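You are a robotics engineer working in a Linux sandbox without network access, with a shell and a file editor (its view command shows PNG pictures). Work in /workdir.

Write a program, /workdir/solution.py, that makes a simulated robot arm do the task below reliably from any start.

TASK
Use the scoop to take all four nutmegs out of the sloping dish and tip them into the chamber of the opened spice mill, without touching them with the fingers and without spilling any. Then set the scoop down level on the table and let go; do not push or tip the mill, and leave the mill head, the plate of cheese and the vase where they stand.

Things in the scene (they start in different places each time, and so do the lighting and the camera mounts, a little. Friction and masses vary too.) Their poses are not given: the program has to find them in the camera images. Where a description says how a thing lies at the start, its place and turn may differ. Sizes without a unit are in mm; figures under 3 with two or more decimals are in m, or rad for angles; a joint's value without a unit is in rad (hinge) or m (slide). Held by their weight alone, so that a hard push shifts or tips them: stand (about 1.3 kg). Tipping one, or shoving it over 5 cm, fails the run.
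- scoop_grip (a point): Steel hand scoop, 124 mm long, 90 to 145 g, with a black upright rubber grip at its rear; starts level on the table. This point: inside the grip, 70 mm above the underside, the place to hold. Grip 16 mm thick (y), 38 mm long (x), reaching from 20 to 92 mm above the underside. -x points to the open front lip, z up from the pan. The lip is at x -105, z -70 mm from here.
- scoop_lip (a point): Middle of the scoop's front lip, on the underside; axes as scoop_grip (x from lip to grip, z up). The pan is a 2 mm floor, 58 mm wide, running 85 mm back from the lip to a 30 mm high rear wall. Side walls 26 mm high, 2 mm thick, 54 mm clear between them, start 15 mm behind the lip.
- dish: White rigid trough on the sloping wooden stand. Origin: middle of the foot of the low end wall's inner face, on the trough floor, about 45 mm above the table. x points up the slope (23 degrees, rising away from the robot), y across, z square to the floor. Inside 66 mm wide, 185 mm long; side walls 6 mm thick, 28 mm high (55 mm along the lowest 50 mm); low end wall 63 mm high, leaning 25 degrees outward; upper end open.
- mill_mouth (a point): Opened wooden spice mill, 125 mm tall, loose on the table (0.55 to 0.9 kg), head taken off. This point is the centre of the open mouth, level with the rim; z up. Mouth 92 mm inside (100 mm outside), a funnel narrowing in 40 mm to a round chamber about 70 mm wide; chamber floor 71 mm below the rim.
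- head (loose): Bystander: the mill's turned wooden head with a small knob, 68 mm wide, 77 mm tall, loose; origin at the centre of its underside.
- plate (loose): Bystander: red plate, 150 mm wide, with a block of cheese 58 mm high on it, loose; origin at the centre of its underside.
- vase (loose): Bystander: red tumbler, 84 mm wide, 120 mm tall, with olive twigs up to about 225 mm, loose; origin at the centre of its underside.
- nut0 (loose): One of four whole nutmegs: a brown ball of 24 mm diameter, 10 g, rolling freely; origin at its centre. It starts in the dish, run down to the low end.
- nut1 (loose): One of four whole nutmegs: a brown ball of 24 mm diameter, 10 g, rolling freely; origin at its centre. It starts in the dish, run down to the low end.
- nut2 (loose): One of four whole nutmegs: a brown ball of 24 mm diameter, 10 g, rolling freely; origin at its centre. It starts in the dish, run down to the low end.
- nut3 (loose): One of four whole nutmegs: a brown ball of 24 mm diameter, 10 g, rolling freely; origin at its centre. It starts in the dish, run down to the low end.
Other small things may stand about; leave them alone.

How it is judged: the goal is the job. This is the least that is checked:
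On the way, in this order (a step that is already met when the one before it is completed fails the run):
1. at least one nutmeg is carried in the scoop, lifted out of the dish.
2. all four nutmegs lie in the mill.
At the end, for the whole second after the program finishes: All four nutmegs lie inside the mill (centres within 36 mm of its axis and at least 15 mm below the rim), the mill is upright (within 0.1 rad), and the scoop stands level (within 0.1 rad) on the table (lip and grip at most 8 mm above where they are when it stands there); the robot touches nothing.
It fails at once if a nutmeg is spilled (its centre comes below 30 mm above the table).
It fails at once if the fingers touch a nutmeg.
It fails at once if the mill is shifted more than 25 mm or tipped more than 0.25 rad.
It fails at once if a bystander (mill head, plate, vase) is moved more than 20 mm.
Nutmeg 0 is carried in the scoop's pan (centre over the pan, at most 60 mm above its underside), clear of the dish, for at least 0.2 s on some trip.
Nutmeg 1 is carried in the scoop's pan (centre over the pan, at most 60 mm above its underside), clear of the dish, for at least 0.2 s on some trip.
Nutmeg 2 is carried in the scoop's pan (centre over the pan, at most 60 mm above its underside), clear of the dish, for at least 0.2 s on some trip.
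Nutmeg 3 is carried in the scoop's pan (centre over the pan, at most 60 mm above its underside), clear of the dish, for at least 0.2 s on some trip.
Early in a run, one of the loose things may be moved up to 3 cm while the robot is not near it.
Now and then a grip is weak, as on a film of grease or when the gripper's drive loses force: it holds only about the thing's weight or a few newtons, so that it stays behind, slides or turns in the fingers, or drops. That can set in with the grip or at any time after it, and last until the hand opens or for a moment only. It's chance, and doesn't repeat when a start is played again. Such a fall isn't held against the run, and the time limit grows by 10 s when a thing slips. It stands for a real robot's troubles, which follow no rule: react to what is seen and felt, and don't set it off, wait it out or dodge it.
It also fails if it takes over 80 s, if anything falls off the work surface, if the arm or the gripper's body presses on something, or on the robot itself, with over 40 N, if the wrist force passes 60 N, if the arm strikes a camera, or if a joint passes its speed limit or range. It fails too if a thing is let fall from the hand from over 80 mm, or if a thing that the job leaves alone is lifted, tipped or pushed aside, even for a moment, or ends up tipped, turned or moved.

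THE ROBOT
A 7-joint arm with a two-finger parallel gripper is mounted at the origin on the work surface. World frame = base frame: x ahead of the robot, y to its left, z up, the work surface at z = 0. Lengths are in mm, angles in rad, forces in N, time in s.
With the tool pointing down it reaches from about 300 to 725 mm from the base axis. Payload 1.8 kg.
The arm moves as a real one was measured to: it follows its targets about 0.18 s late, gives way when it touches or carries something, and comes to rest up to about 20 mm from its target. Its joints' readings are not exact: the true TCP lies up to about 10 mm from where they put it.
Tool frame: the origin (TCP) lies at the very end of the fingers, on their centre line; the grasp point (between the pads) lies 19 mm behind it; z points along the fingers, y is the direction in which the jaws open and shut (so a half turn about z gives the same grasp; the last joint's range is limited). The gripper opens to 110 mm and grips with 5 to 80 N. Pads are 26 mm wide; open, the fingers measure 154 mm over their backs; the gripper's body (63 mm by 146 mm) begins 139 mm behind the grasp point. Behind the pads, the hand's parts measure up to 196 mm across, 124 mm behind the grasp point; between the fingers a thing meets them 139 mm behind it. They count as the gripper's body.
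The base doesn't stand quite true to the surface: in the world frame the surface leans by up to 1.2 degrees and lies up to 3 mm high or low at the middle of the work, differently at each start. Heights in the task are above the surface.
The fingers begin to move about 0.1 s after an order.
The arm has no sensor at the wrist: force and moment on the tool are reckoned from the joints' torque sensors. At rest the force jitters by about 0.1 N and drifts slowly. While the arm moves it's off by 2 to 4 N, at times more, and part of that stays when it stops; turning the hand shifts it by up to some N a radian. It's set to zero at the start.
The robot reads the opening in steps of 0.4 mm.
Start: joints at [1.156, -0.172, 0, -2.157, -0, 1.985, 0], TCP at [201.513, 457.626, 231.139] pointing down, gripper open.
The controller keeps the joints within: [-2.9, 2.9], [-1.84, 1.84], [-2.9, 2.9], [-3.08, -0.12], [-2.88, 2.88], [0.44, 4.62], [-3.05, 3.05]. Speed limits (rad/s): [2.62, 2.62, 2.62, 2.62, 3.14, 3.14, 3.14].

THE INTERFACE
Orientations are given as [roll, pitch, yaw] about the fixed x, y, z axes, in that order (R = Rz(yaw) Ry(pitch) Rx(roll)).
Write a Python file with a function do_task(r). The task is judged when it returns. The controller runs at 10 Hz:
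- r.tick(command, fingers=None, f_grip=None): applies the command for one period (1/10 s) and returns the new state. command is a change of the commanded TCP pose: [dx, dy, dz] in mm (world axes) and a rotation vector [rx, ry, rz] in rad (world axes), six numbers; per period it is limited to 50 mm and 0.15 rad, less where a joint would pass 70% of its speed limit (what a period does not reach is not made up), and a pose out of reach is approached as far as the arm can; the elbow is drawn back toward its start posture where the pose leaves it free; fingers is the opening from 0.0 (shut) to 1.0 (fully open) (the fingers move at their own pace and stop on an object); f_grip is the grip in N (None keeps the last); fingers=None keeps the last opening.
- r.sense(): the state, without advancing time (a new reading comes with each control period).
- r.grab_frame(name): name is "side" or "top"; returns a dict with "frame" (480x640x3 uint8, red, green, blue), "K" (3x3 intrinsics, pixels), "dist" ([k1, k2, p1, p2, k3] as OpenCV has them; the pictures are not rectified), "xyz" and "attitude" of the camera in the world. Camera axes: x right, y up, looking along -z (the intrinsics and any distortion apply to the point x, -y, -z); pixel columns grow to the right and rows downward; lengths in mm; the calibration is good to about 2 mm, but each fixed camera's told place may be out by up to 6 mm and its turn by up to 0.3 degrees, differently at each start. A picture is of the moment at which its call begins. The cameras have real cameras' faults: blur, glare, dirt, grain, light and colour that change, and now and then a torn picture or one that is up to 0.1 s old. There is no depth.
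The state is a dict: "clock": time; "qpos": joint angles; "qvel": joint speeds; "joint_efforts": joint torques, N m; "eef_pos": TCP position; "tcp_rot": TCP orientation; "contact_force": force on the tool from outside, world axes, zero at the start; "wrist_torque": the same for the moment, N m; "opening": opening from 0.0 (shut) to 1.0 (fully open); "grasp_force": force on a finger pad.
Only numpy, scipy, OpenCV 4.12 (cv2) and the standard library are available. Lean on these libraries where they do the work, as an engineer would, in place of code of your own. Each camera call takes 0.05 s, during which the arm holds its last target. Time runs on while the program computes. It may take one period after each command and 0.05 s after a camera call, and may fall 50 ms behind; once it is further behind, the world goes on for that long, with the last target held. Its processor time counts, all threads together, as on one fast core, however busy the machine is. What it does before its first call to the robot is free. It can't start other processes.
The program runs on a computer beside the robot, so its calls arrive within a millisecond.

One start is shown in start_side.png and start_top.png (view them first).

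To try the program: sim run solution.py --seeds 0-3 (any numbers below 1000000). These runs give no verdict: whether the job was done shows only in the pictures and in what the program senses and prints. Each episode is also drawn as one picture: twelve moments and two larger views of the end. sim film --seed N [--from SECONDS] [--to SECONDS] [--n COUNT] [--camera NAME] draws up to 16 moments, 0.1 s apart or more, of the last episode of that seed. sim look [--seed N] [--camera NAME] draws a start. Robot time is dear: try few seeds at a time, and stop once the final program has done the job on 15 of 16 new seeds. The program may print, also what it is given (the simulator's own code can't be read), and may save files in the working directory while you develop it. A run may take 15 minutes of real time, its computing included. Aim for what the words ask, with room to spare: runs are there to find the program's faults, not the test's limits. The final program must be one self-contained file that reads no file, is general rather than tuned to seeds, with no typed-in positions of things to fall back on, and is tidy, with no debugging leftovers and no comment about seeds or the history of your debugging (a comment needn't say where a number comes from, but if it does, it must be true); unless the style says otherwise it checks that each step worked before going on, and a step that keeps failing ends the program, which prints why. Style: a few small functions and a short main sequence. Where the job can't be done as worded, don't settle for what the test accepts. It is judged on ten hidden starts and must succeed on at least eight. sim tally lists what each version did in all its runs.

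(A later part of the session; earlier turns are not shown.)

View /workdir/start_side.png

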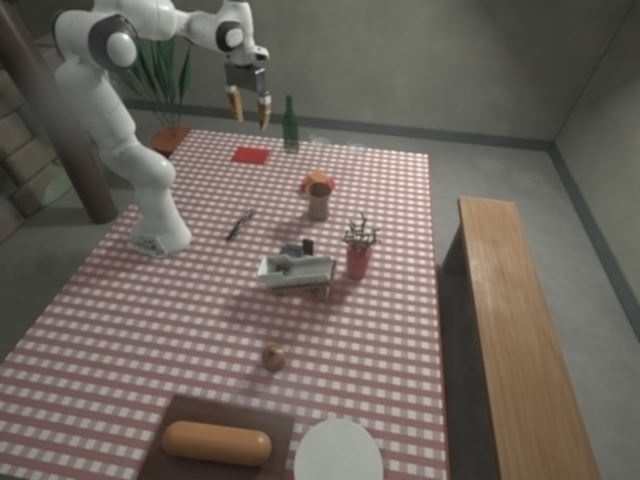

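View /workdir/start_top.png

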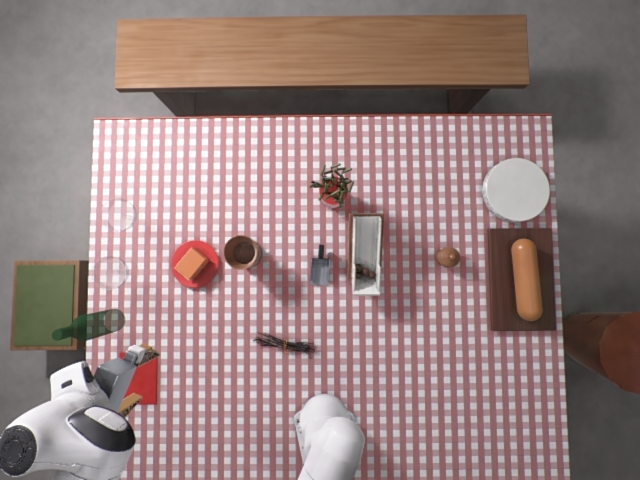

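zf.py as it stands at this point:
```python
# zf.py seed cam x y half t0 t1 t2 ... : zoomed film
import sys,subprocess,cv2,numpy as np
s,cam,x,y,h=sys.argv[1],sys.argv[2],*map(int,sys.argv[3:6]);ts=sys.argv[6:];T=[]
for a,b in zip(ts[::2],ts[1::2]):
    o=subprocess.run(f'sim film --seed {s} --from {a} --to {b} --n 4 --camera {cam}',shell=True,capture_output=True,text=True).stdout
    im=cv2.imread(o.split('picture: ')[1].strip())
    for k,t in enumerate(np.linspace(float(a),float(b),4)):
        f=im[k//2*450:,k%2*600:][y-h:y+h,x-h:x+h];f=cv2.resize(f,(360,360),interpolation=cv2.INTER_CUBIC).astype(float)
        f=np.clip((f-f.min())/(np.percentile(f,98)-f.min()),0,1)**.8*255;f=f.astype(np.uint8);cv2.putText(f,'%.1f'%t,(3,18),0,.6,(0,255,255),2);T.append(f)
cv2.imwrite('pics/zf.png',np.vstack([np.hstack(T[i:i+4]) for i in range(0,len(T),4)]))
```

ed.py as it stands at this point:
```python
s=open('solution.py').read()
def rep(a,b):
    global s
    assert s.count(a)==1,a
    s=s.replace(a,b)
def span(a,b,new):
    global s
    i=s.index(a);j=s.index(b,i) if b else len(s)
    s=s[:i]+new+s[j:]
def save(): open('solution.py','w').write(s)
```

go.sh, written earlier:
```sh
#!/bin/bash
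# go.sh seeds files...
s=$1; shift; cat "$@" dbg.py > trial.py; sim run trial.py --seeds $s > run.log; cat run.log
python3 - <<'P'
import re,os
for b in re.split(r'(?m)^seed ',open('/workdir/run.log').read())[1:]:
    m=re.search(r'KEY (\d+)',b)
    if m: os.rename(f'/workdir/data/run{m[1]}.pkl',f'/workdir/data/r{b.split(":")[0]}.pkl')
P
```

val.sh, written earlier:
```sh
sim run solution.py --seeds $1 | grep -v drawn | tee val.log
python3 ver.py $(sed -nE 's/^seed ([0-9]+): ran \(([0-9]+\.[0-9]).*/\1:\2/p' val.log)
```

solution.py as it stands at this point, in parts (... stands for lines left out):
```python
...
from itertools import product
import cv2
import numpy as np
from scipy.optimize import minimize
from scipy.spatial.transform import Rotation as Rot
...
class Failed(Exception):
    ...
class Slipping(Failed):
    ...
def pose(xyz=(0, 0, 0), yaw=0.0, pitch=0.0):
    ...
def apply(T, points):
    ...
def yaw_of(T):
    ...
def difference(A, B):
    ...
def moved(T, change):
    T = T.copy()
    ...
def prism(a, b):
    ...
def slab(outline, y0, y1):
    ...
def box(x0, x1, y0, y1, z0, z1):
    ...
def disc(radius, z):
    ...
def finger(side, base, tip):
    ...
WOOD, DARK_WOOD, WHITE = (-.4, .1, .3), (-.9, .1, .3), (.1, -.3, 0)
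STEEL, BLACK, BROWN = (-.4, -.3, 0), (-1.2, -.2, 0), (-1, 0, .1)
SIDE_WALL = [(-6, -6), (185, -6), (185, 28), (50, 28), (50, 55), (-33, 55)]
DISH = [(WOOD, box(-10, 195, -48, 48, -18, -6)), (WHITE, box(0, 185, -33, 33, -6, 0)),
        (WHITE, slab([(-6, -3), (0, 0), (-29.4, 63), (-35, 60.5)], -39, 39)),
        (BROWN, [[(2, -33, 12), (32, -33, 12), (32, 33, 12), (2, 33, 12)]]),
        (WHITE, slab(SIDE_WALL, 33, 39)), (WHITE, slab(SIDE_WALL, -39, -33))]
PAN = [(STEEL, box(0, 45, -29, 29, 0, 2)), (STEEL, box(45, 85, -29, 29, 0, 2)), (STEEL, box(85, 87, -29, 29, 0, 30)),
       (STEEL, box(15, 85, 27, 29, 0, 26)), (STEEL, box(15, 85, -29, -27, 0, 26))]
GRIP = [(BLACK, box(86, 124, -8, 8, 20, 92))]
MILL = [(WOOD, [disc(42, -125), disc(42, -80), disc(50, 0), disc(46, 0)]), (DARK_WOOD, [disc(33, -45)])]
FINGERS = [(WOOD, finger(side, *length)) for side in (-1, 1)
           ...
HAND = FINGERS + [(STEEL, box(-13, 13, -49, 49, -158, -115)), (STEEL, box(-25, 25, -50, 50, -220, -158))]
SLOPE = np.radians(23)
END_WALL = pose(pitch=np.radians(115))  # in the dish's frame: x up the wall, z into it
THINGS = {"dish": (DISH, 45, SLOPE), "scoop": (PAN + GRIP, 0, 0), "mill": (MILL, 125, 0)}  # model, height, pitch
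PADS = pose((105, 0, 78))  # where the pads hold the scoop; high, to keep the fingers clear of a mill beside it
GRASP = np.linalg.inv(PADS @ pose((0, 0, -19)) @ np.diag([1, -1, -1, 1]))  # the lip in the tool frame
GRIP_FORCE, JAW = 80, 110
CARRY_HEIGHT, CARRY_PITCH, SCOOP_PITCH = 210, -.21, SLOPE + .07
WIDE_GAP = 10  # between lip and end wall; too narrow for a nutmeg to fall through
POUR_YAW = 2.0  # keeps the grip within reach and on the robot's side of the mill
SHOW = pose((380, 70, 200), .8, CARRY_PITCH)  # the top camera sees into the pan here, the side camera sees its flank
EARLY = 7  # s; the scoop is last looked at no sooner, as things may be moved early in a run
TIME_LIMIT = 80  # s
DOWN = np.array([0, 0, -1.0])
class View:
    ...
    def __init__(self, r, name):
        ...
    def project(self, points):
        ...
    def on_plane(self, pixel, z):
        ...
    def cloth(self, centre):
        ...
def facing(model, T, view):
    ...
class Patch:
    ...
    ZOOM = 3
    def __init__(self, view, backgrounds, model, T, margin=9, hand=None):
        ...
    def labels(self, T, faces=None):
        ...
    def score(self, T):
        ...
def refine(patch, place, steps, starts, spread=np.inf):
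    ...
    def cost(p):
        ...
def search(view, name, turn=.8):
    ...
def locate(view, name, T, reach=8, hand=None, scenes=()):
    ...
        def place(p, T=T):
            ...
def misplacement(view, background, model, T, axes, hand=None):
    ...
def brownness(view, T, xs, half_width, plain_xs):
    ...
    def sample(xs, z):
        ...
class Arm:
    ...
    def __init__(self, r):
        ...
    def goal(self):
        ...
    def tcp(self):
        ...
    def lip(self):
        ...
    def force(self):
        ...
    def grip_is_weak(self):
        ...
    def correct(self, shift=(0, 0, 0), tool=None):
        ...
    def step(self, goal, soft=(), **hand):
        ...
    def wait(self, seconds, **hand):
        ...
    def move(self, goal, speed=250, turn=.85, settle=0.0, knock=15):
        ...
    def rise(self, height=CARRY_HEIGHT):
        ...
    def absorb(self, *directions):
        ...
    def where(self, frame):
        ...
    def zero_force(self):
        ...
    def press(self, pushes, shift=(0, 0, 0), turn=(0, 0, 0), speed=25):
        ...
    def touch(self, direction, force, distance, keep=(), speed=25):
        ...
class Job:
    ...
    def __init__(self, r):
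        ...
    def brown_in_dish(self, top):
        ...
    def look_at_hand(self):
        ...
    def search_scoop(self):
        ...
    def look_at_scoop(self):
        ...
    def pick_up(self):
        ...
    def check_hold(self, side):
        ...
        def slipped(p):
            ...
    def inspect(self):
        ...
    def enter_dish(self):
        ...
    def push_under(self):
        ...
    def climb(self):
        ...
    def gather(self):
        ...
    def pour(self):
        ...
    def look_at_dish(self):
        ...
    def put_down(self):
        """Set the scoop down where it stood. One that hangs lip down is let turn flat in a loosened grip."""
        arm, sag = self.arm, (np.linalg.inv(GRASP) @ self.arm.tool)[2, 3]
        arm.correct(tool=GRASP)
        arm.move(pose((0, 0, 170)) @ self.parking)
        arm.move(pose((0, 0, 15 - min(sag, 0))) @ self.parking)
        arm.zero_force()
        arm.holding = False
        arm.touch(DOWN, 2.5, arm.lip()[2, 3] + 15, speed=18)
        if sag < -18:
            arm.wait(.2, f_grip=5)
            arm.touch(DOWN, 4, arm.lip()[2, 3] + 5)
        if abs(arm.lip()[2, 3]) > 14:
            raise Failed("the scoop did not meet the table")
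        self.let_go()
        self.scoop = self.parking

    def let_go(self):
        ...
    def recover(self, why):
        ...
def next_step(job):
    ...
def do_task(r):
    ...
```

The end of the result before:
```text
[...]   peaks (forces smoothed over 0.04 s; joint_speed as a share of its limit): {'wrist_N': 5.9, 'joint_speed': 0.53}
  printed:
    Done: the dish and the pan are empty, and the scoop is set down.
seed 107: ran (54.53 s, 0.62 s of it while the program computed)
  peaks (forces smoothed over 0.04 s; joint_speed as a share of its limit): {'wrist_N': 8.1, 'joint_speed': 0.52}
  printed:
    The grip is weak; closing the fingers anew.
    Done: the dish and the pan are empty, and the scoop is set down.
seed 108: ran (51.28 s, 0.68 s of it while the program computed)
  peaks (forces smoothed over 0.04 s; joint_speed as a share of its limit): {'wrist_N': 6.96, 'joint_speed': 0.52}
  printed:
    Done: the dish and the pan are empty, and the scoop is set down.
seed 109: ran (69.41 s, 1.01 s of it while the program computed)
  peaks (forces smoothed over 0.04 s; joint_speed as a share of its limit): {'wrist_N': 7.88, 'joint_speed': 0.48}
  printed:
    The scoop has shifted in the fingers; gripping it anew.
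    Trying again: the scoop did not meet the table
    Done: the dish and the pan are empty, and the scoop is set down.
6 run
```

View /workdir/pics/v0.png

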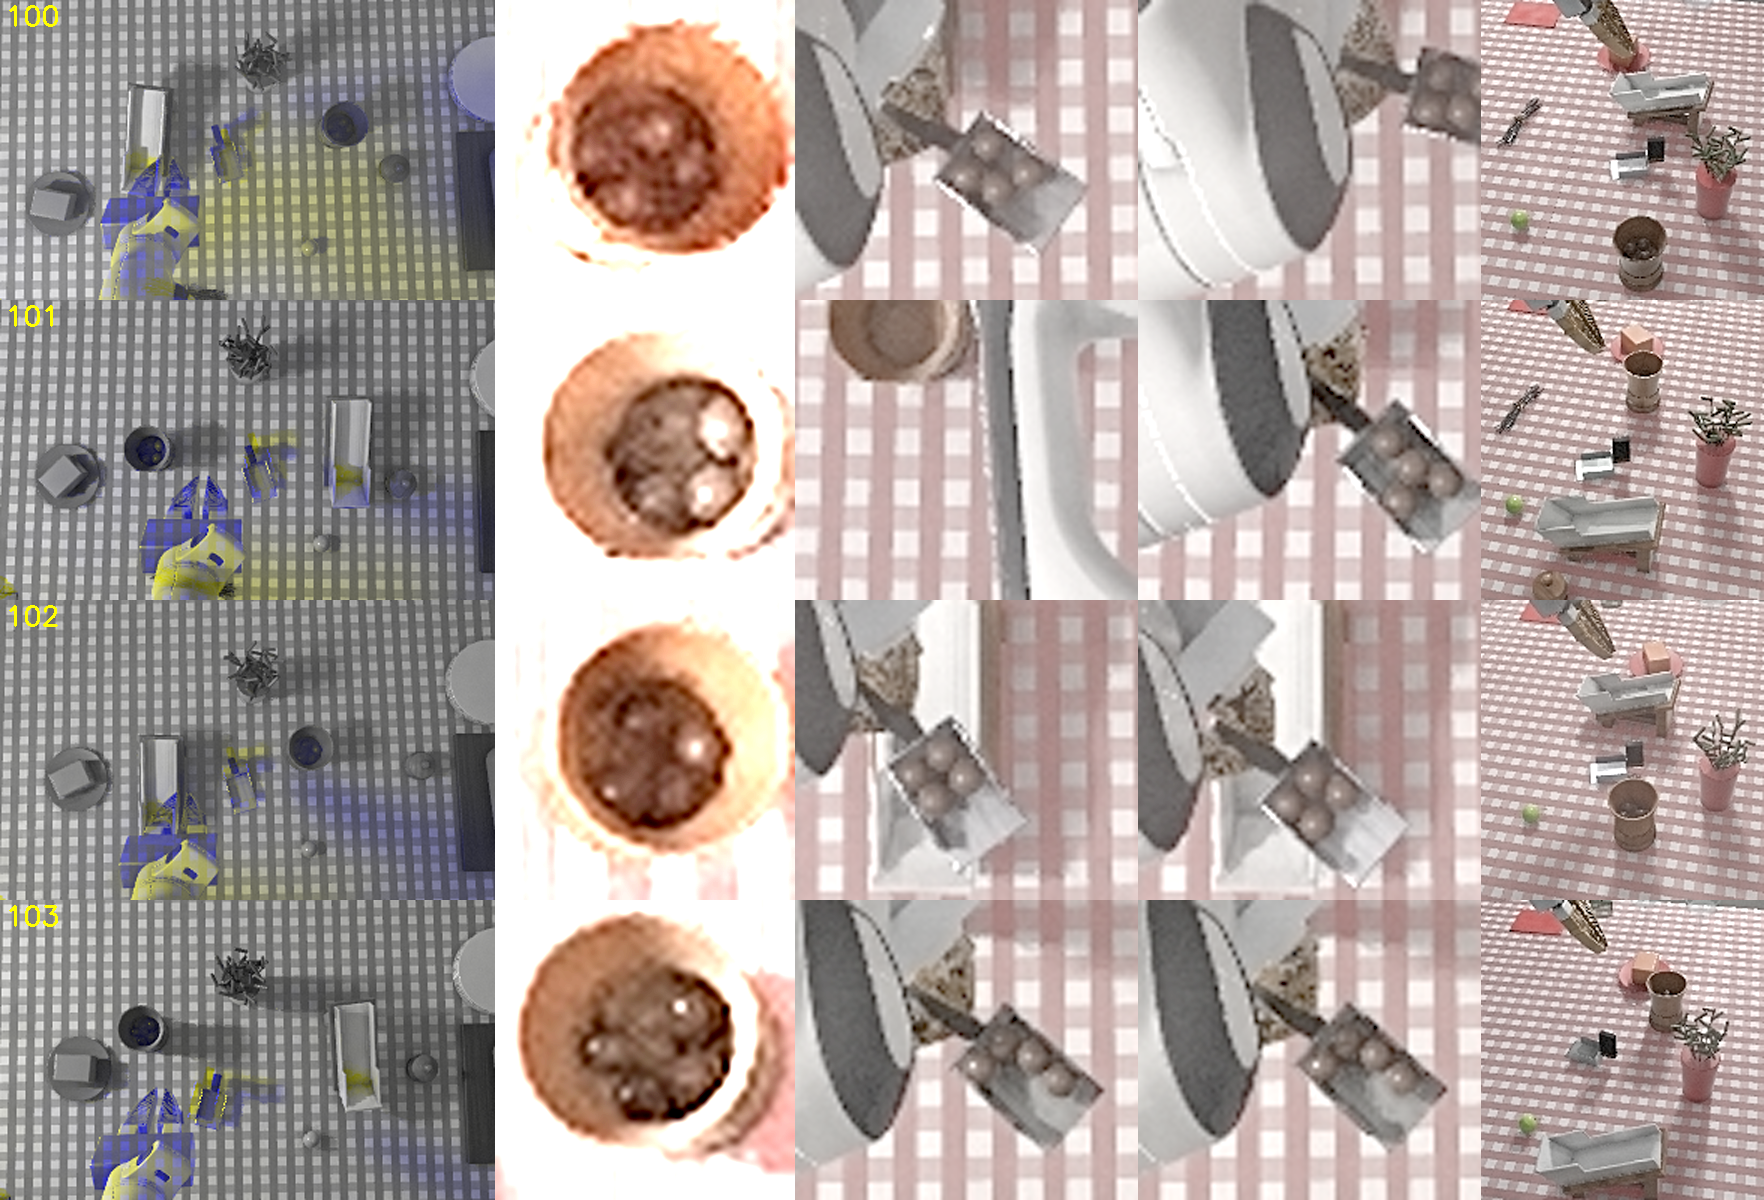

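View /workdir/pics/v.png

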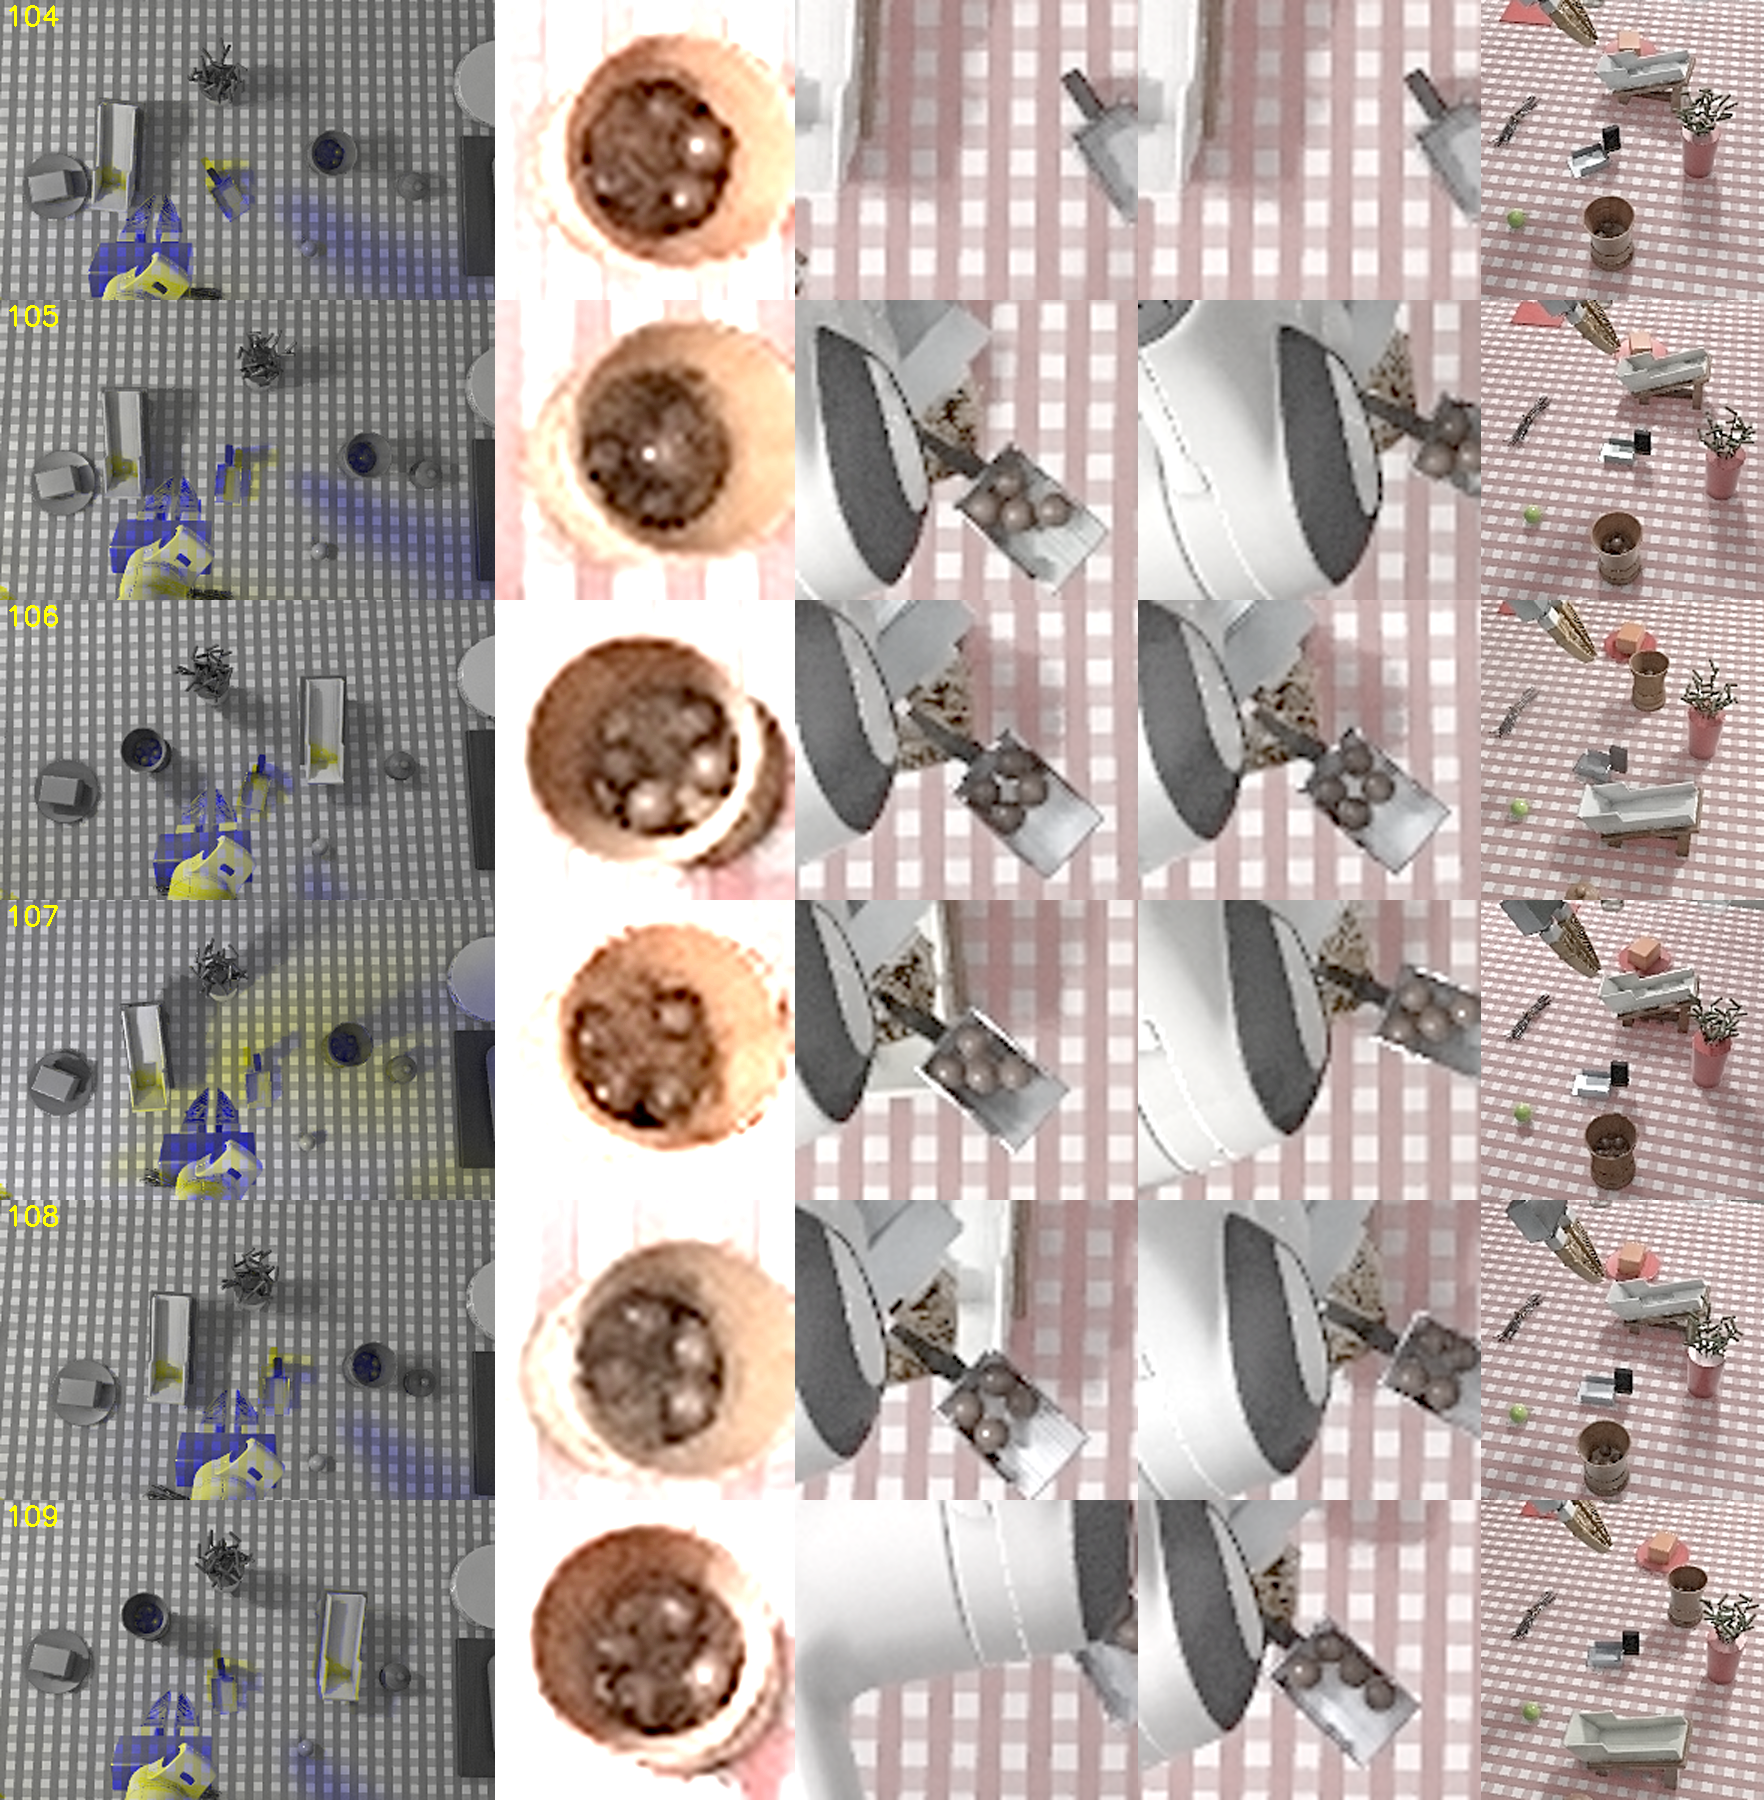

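```bash
cd /workdir && python3 zf.py 104 side 275 225 45 43.6 44.8 45.2 46.4 46.8 48.0; cp pics/zf.png pics/a.png;  python3 zf.py 109 side 275 205 70 11 14 15 16.5 17 18.5; python3 -c "
import cv2,numpy as np;cv2.imwrite('pics/zf.png',cv2.resize(np.vstack([cv2.imread('pics/a.png'),cv2.imread('pics/zf.png')]),None,fx=.8,fy=.8))"; for s in 4 7 8; do python3 - <<E
import pickle,numpy as np
L=pickle.load(open('data/r$s.pkl','rb'))['log']
k=[i for i,l in enumerate(L) if l['st']['clock']>40 and l['goal'][2,3]<16 and L[i-1]['goal'][2,3]>=16][0]
print([ (round(float(l['lip'][2,3]),1),round(float(l['F'][2]),1)) for l in L[k:k+20]])
E
done
```

View /workdir/pics/zf.png

```text
[(29.0, -1.2), (14.6, -1.3), (11.1, 0.1), (12.6, 1.5), (14.9, 0.5), (16.1, 1.0), (15.7, 1.1), (14.7, 1.1), (13.5, -0.3), (12.5, -1.4), (11.6, -0.5), (10.6, 1.1), (9.5, 0.1), (7.9, -0.1), (5.9, 0.6), (3.8, 1.0), (1.8, 1.1), (0.5, 5.9), (0.5, 3.9), (-0.8, 1.9)]
[(30.5, -0.6), (14.7, -0.6), (9.4, 0.3), (10.3, 0.8), (12.8, 0.3), (14.6, -0.1), (14.2, -0.0), (12.8, 0.4), (11.3, 0.3), (9.9, 0.5), (9.1, -0.5), (8.4, 0.6), (7.2, 1.4), (5.5, 0.3), (3.4, 1.1), (1.3, 0.2), (0.1, 6.4), (0.1, 7.3), (-1.2, 2.3), (-4.2, 1.7)]
[(30.6, -0.8), (15.1, -0.9), (9.9, -1.2), (11.0, -0.2), (13.6, -0.2), (15.4, 0.5), (15.0, -0.1), (13.5, 1.5), (12.0, 1.8), (10.8, 1.9), (10.1, 1.4), (9.7, 1.5), (8.9, 1.6), (7.5, 1.4), (5.7, 1.0), (3.7, 1.1), (1.8, 0.9), (0.0, 1.2), (-1.0, 6.4), (-1.0, 6.5)]
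```

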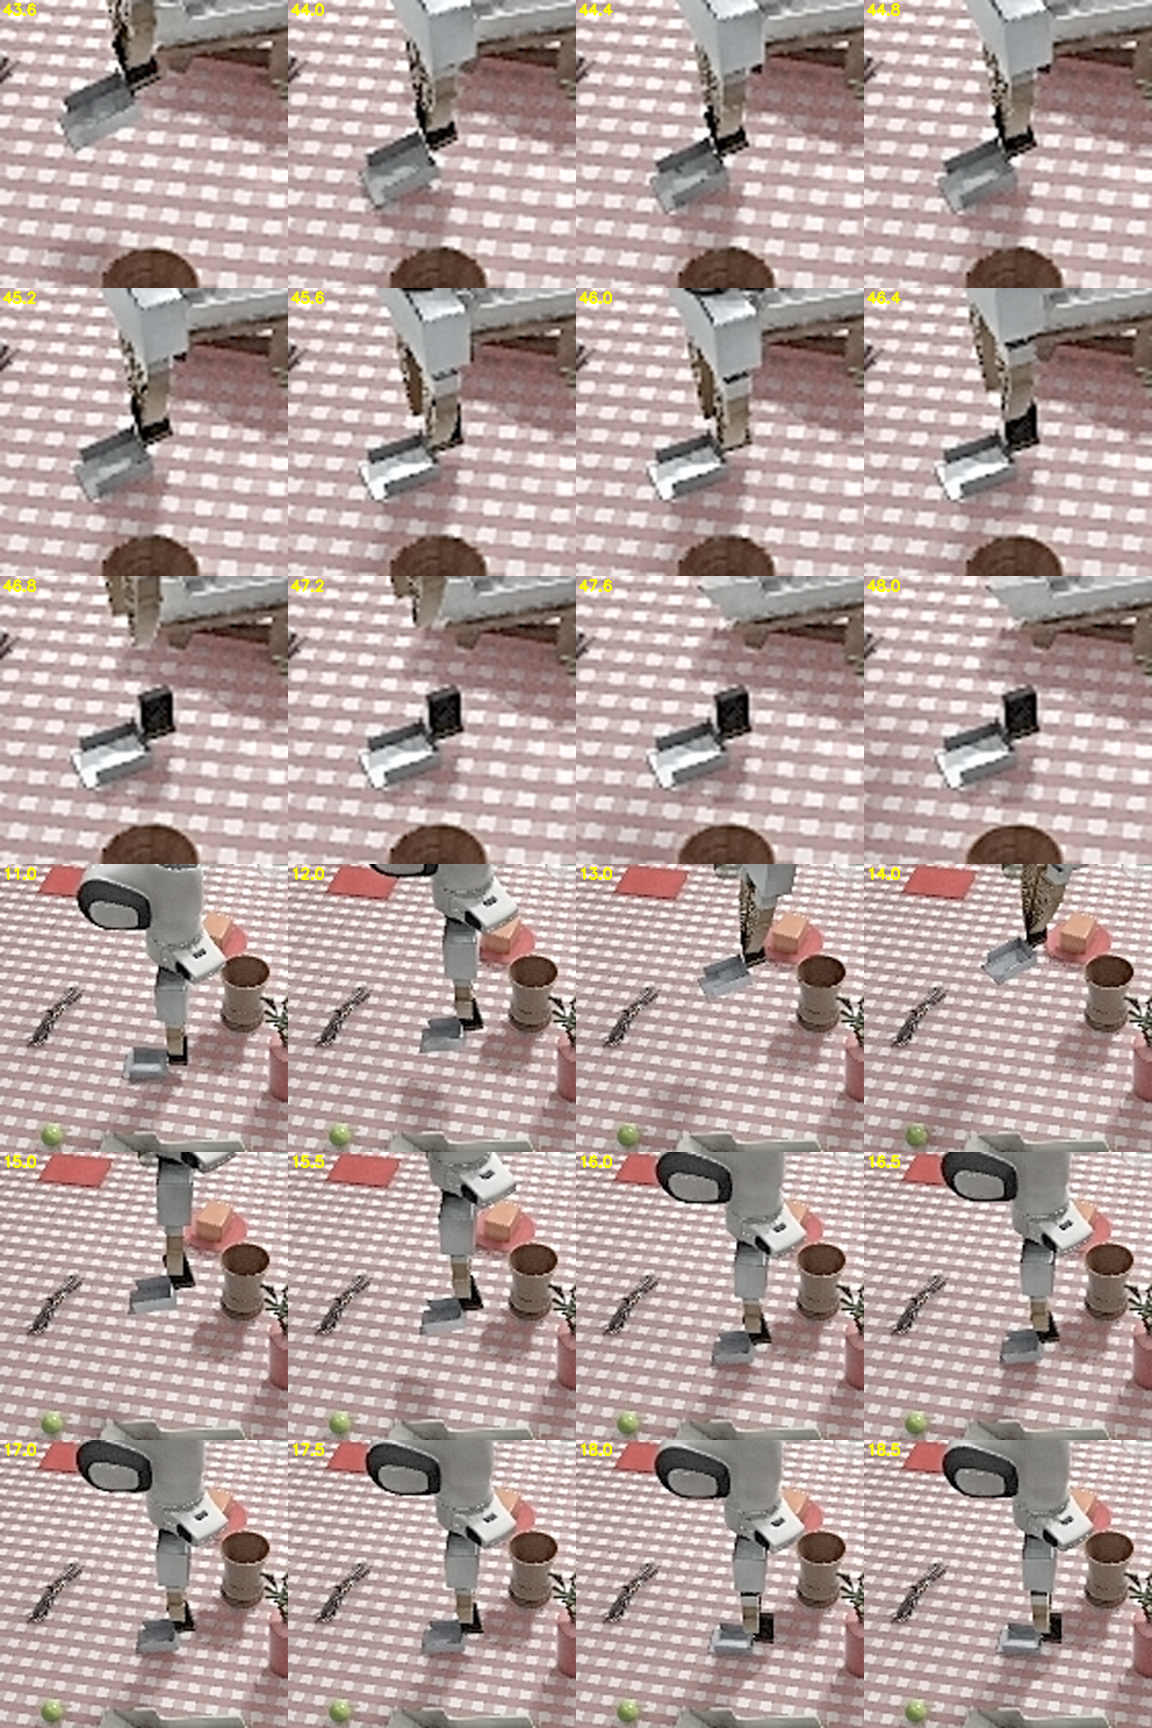

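```bash
cd /workdir && python3 - <<'E'
from ed import *
rep("15 - min(sag, 0)","22 - min(sag, 0)")
rep("+ 15, speed=18)","+ 15, speed=22)")
rep('''        if sag < -18:
            arm.wait(.2, f_grip=5)
            arm.touch(DOWN, 4, arm.lip()[2, 3] + 5)
''','''        if arm.lip()[2, 3] > 7:
            arm.wait(.5, f_grip=5)
            arm.touch(DOWN, 6, arm.lip()[2, 3], speed=22)
''')
rep("One that hangs lip down is let turn flat","One that lands lip first is let turn flat")
save()
E
cat > skew.py <<'E'

_las=Job.look_at_scoop
def _l(s):
    _las(s)
    if s.parking is None:
        s.parking=s.scoop; s.scoop=s.scoop@PADS@pose(pitch=-.3)@np.linalg.inv(PADS)
Job.look_at_scoop=_l
_pd=Job.put_down
def _p2(s):
    _pd(s); raise SystemExit
Job.put_down=_p2
E
./go.sh 18 solution.py skew.py | grep -v drawn | head -20; python3 - <<E
import pickle,numpy as np
L=pickle.load(open('data/r18.pkl','rb'))['log']
print([ (round(l['st']['clock'],1),round(float(l['lip'][2,3])),round(float(l['F'][2]),1),round(l['st']['grasp_force'])) for l in L[-65:]])
E
python3 zf.py 104 side 265 175 60 13 33.5 37.5 42
```

View /workdir/pics/zf.png

```text
seed 18: stopped at 20.62 s: the program stopped with an error, or used up its computing time (20.62 s, 0.47 s of it while the program computed)
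  peaks (forces smoothed over 0.04 s; joint_speed as a share of its limit): {'wrist_N': 8.78, 'joint_speed': 0.54}
  printed:
       pick_up 12.6 [-12.9 190.3 132.2]
       inspect 13.5 [-70.2 228.1 177.3]
    The scoop has shifted in the fingers; gripping it anew.
       put_down 20.6 [ -8.1 199.5 114.2]
    KEY 427907 end 20.6
1 run
[(14.2, 199, -0.7, 80), (14.3, 196, -1.0, 80), (14.4, 191, -0.6, 80), (14.5, 185, -1.2, 80), (14.6, 179, -0.6, 80), (14.7, 174, -1.5, 80), (14.8, 171, -0.9, 80), (14.9, 169, -0.5, 80), (15.0, 165, 1.6, 80), (15.1, 154, 2.1, 80), (15.2, 134, 0.3, 80), (15.3, 108, 0.1, 80), (15.4, 80, -1.9, 80), (15.5, 55, -1.4, 80), (15.6, 38, -3.0, 80), (15.7, 32, -0.9, 80), (15.8, 34, -0.3, 80), (15.9, 36, 0.9, 80), (16.0, 38, 1.2, 80), (16.1, 38, 0.8, 80), (16.2, 37, 1.4, 80), (16.3, 35, 1.2, 80), (16.4, 34, 0.1, 80), (16.5, 34, 0.0, 80), (16.6, 33, 0.7, 80), (16.7, 31, 0.9, 80), (16.8, 29, 5.3, 80), (16.9, 28, 2.9, 5), (17.0, 27, 4.5, 5), (17.1, 26, 5.8, 5), (17.2, 25, 6.3, 5), (17.3, 24, 6.4, 5), (17.4, 24, 6.1, 5), (17.5, 24, 5.2, 5), (17.6, 22, 5.4, 5), (17.7, 21, 4.6, 5), (17.8, 19, 4.4, 5), (17.9, 18, 4.0, 5), (18.0, 16, 3.8, 5), (18.1, 15, 4.2, 5), (18.2, 13, 4.0, 5), (18.3, 11, 3.9, 5), (18.4, 9, 4.1, 5), (18.5, 7, 3.9, 5), (18.6, 4, 4.4, 5), (18.7, 2, 3.5, 5), (18.8, 1, 6.0, 5), (18.9, 0, 6.6, 5), (19.0, 0, 7.7, 5), (19.1, 0, 10.8, 80), (19.2, -2, 3.3, 0), (19.3, -8, 2.0, 0), (19.4, -13, 1.2, 0), (19.5, -16, 0.7, 0), (19.6, -16, 1.4, 0), (19.7, -16, 0.9, 0), (19.8, -13, 0.1, 0), (19.9, -7, 0.4, 0), (20.0, 7, -0.5, 0), (20.1, 29, -0.3, 0), (20.2, 57, 0.2, 0), (20.3, 85, 0.5, 0), (20.4, 111, 2.9, 0), (20.5, 132, 2.9, 0), (20.6, 147, 2.1, 0)]
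```

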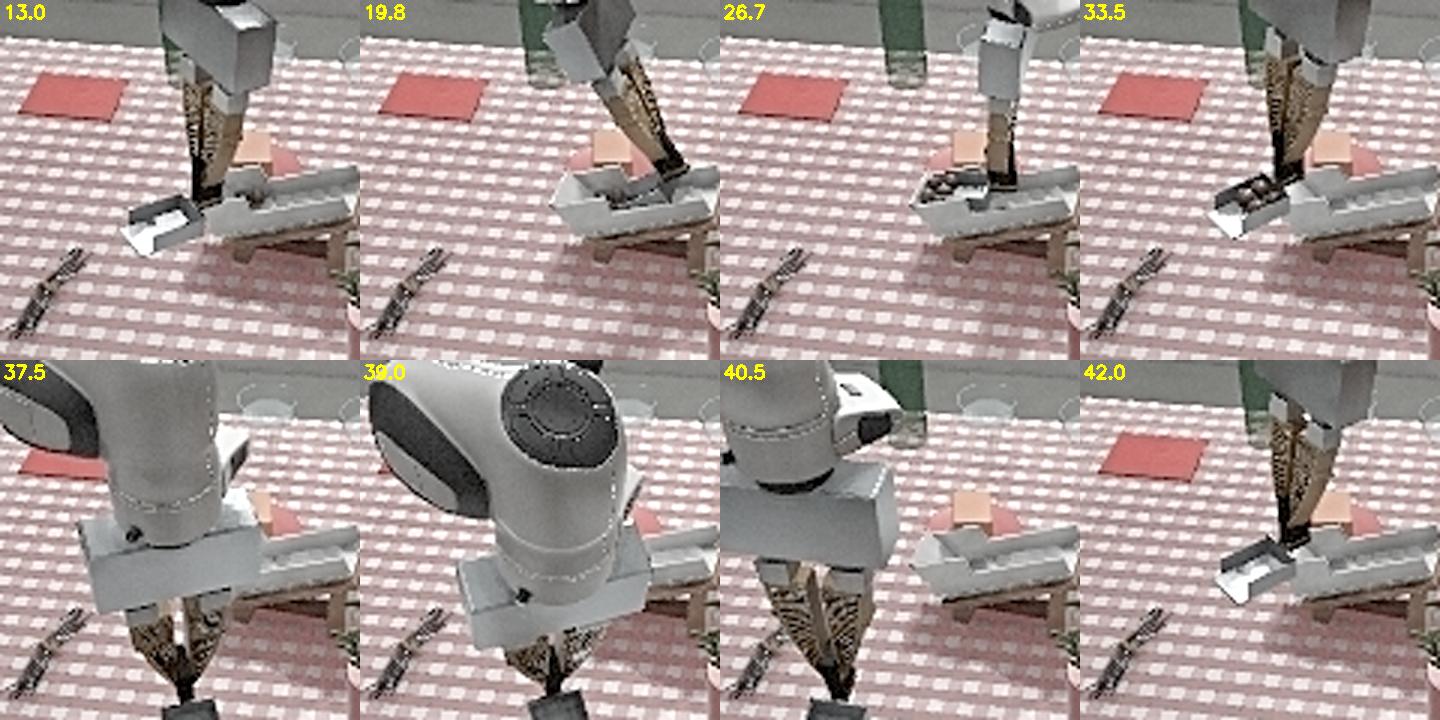

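```bash
cd /workdir && sed -i 's/arm.touch(DOWN, 6, arm/arm.touch(DOWN, 7, arm/' solution.py && md5sum solution.py && bash val.sh 110-114
```

View /workdir/pics/v.png

```text
6f2f28db2698e628b5aa57d7578f53c9  solution.py
seed 110: ran (49.81 s, 0.71 s of it while the program computed)
  peaks (forces smoothed over 0.04 s; joint_speed as a share of its limit): {'wrist_N': 6.65, 'joint_speed': 0.56}
  printed:
    Done: the dish and the pan are empty, and the scoop is set down.
seed 111: ran (51.12 s, 0.72 s of it while the program computed)
  peaks (forces smoothed over 0.04 s; joint_speed as a share of its limit): {'wrist_N': 6.61, 'joint_speed': 0.47}
  printed:
    Done: the dish and the pan are empty, and the scoop is set down.
seed 112: ran (53.28 s, 0.68 s of it while the program computed)
  peaks (forces smoothed over 0.04 s; joint_speed as a share of its limit): {'wrist_N': 7.82, 'joint_speed': 0.54}
  printed:
    Done: the dish and the pan are empty, and the scoop is set down.
seed 113: ran (52.4 s, 0.7 s of it while the program computed)
  peaks (forces smoothed over 0.04 s; joint_speed as a share of its limit): {'wrist_N': 5.3, 'joint_speed': 0.51}
  printed:
    Done: the dish and the pan are empty, and the scoop is set down.
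seed 114: ran (38.64 s, 1.29 s of it while the program computed)
  peaks (forces smoothed over 0.04 s; joint_speed as a share of its limit): {'wrist_N': 11.88, 'joint_speed': 0.53}
  printed:
    Trying again: the hand ran into something
    Trying again: the hand ran into something
    Trying again: the hand ran into something
    Stopped: the hand ran into something
5 run
```

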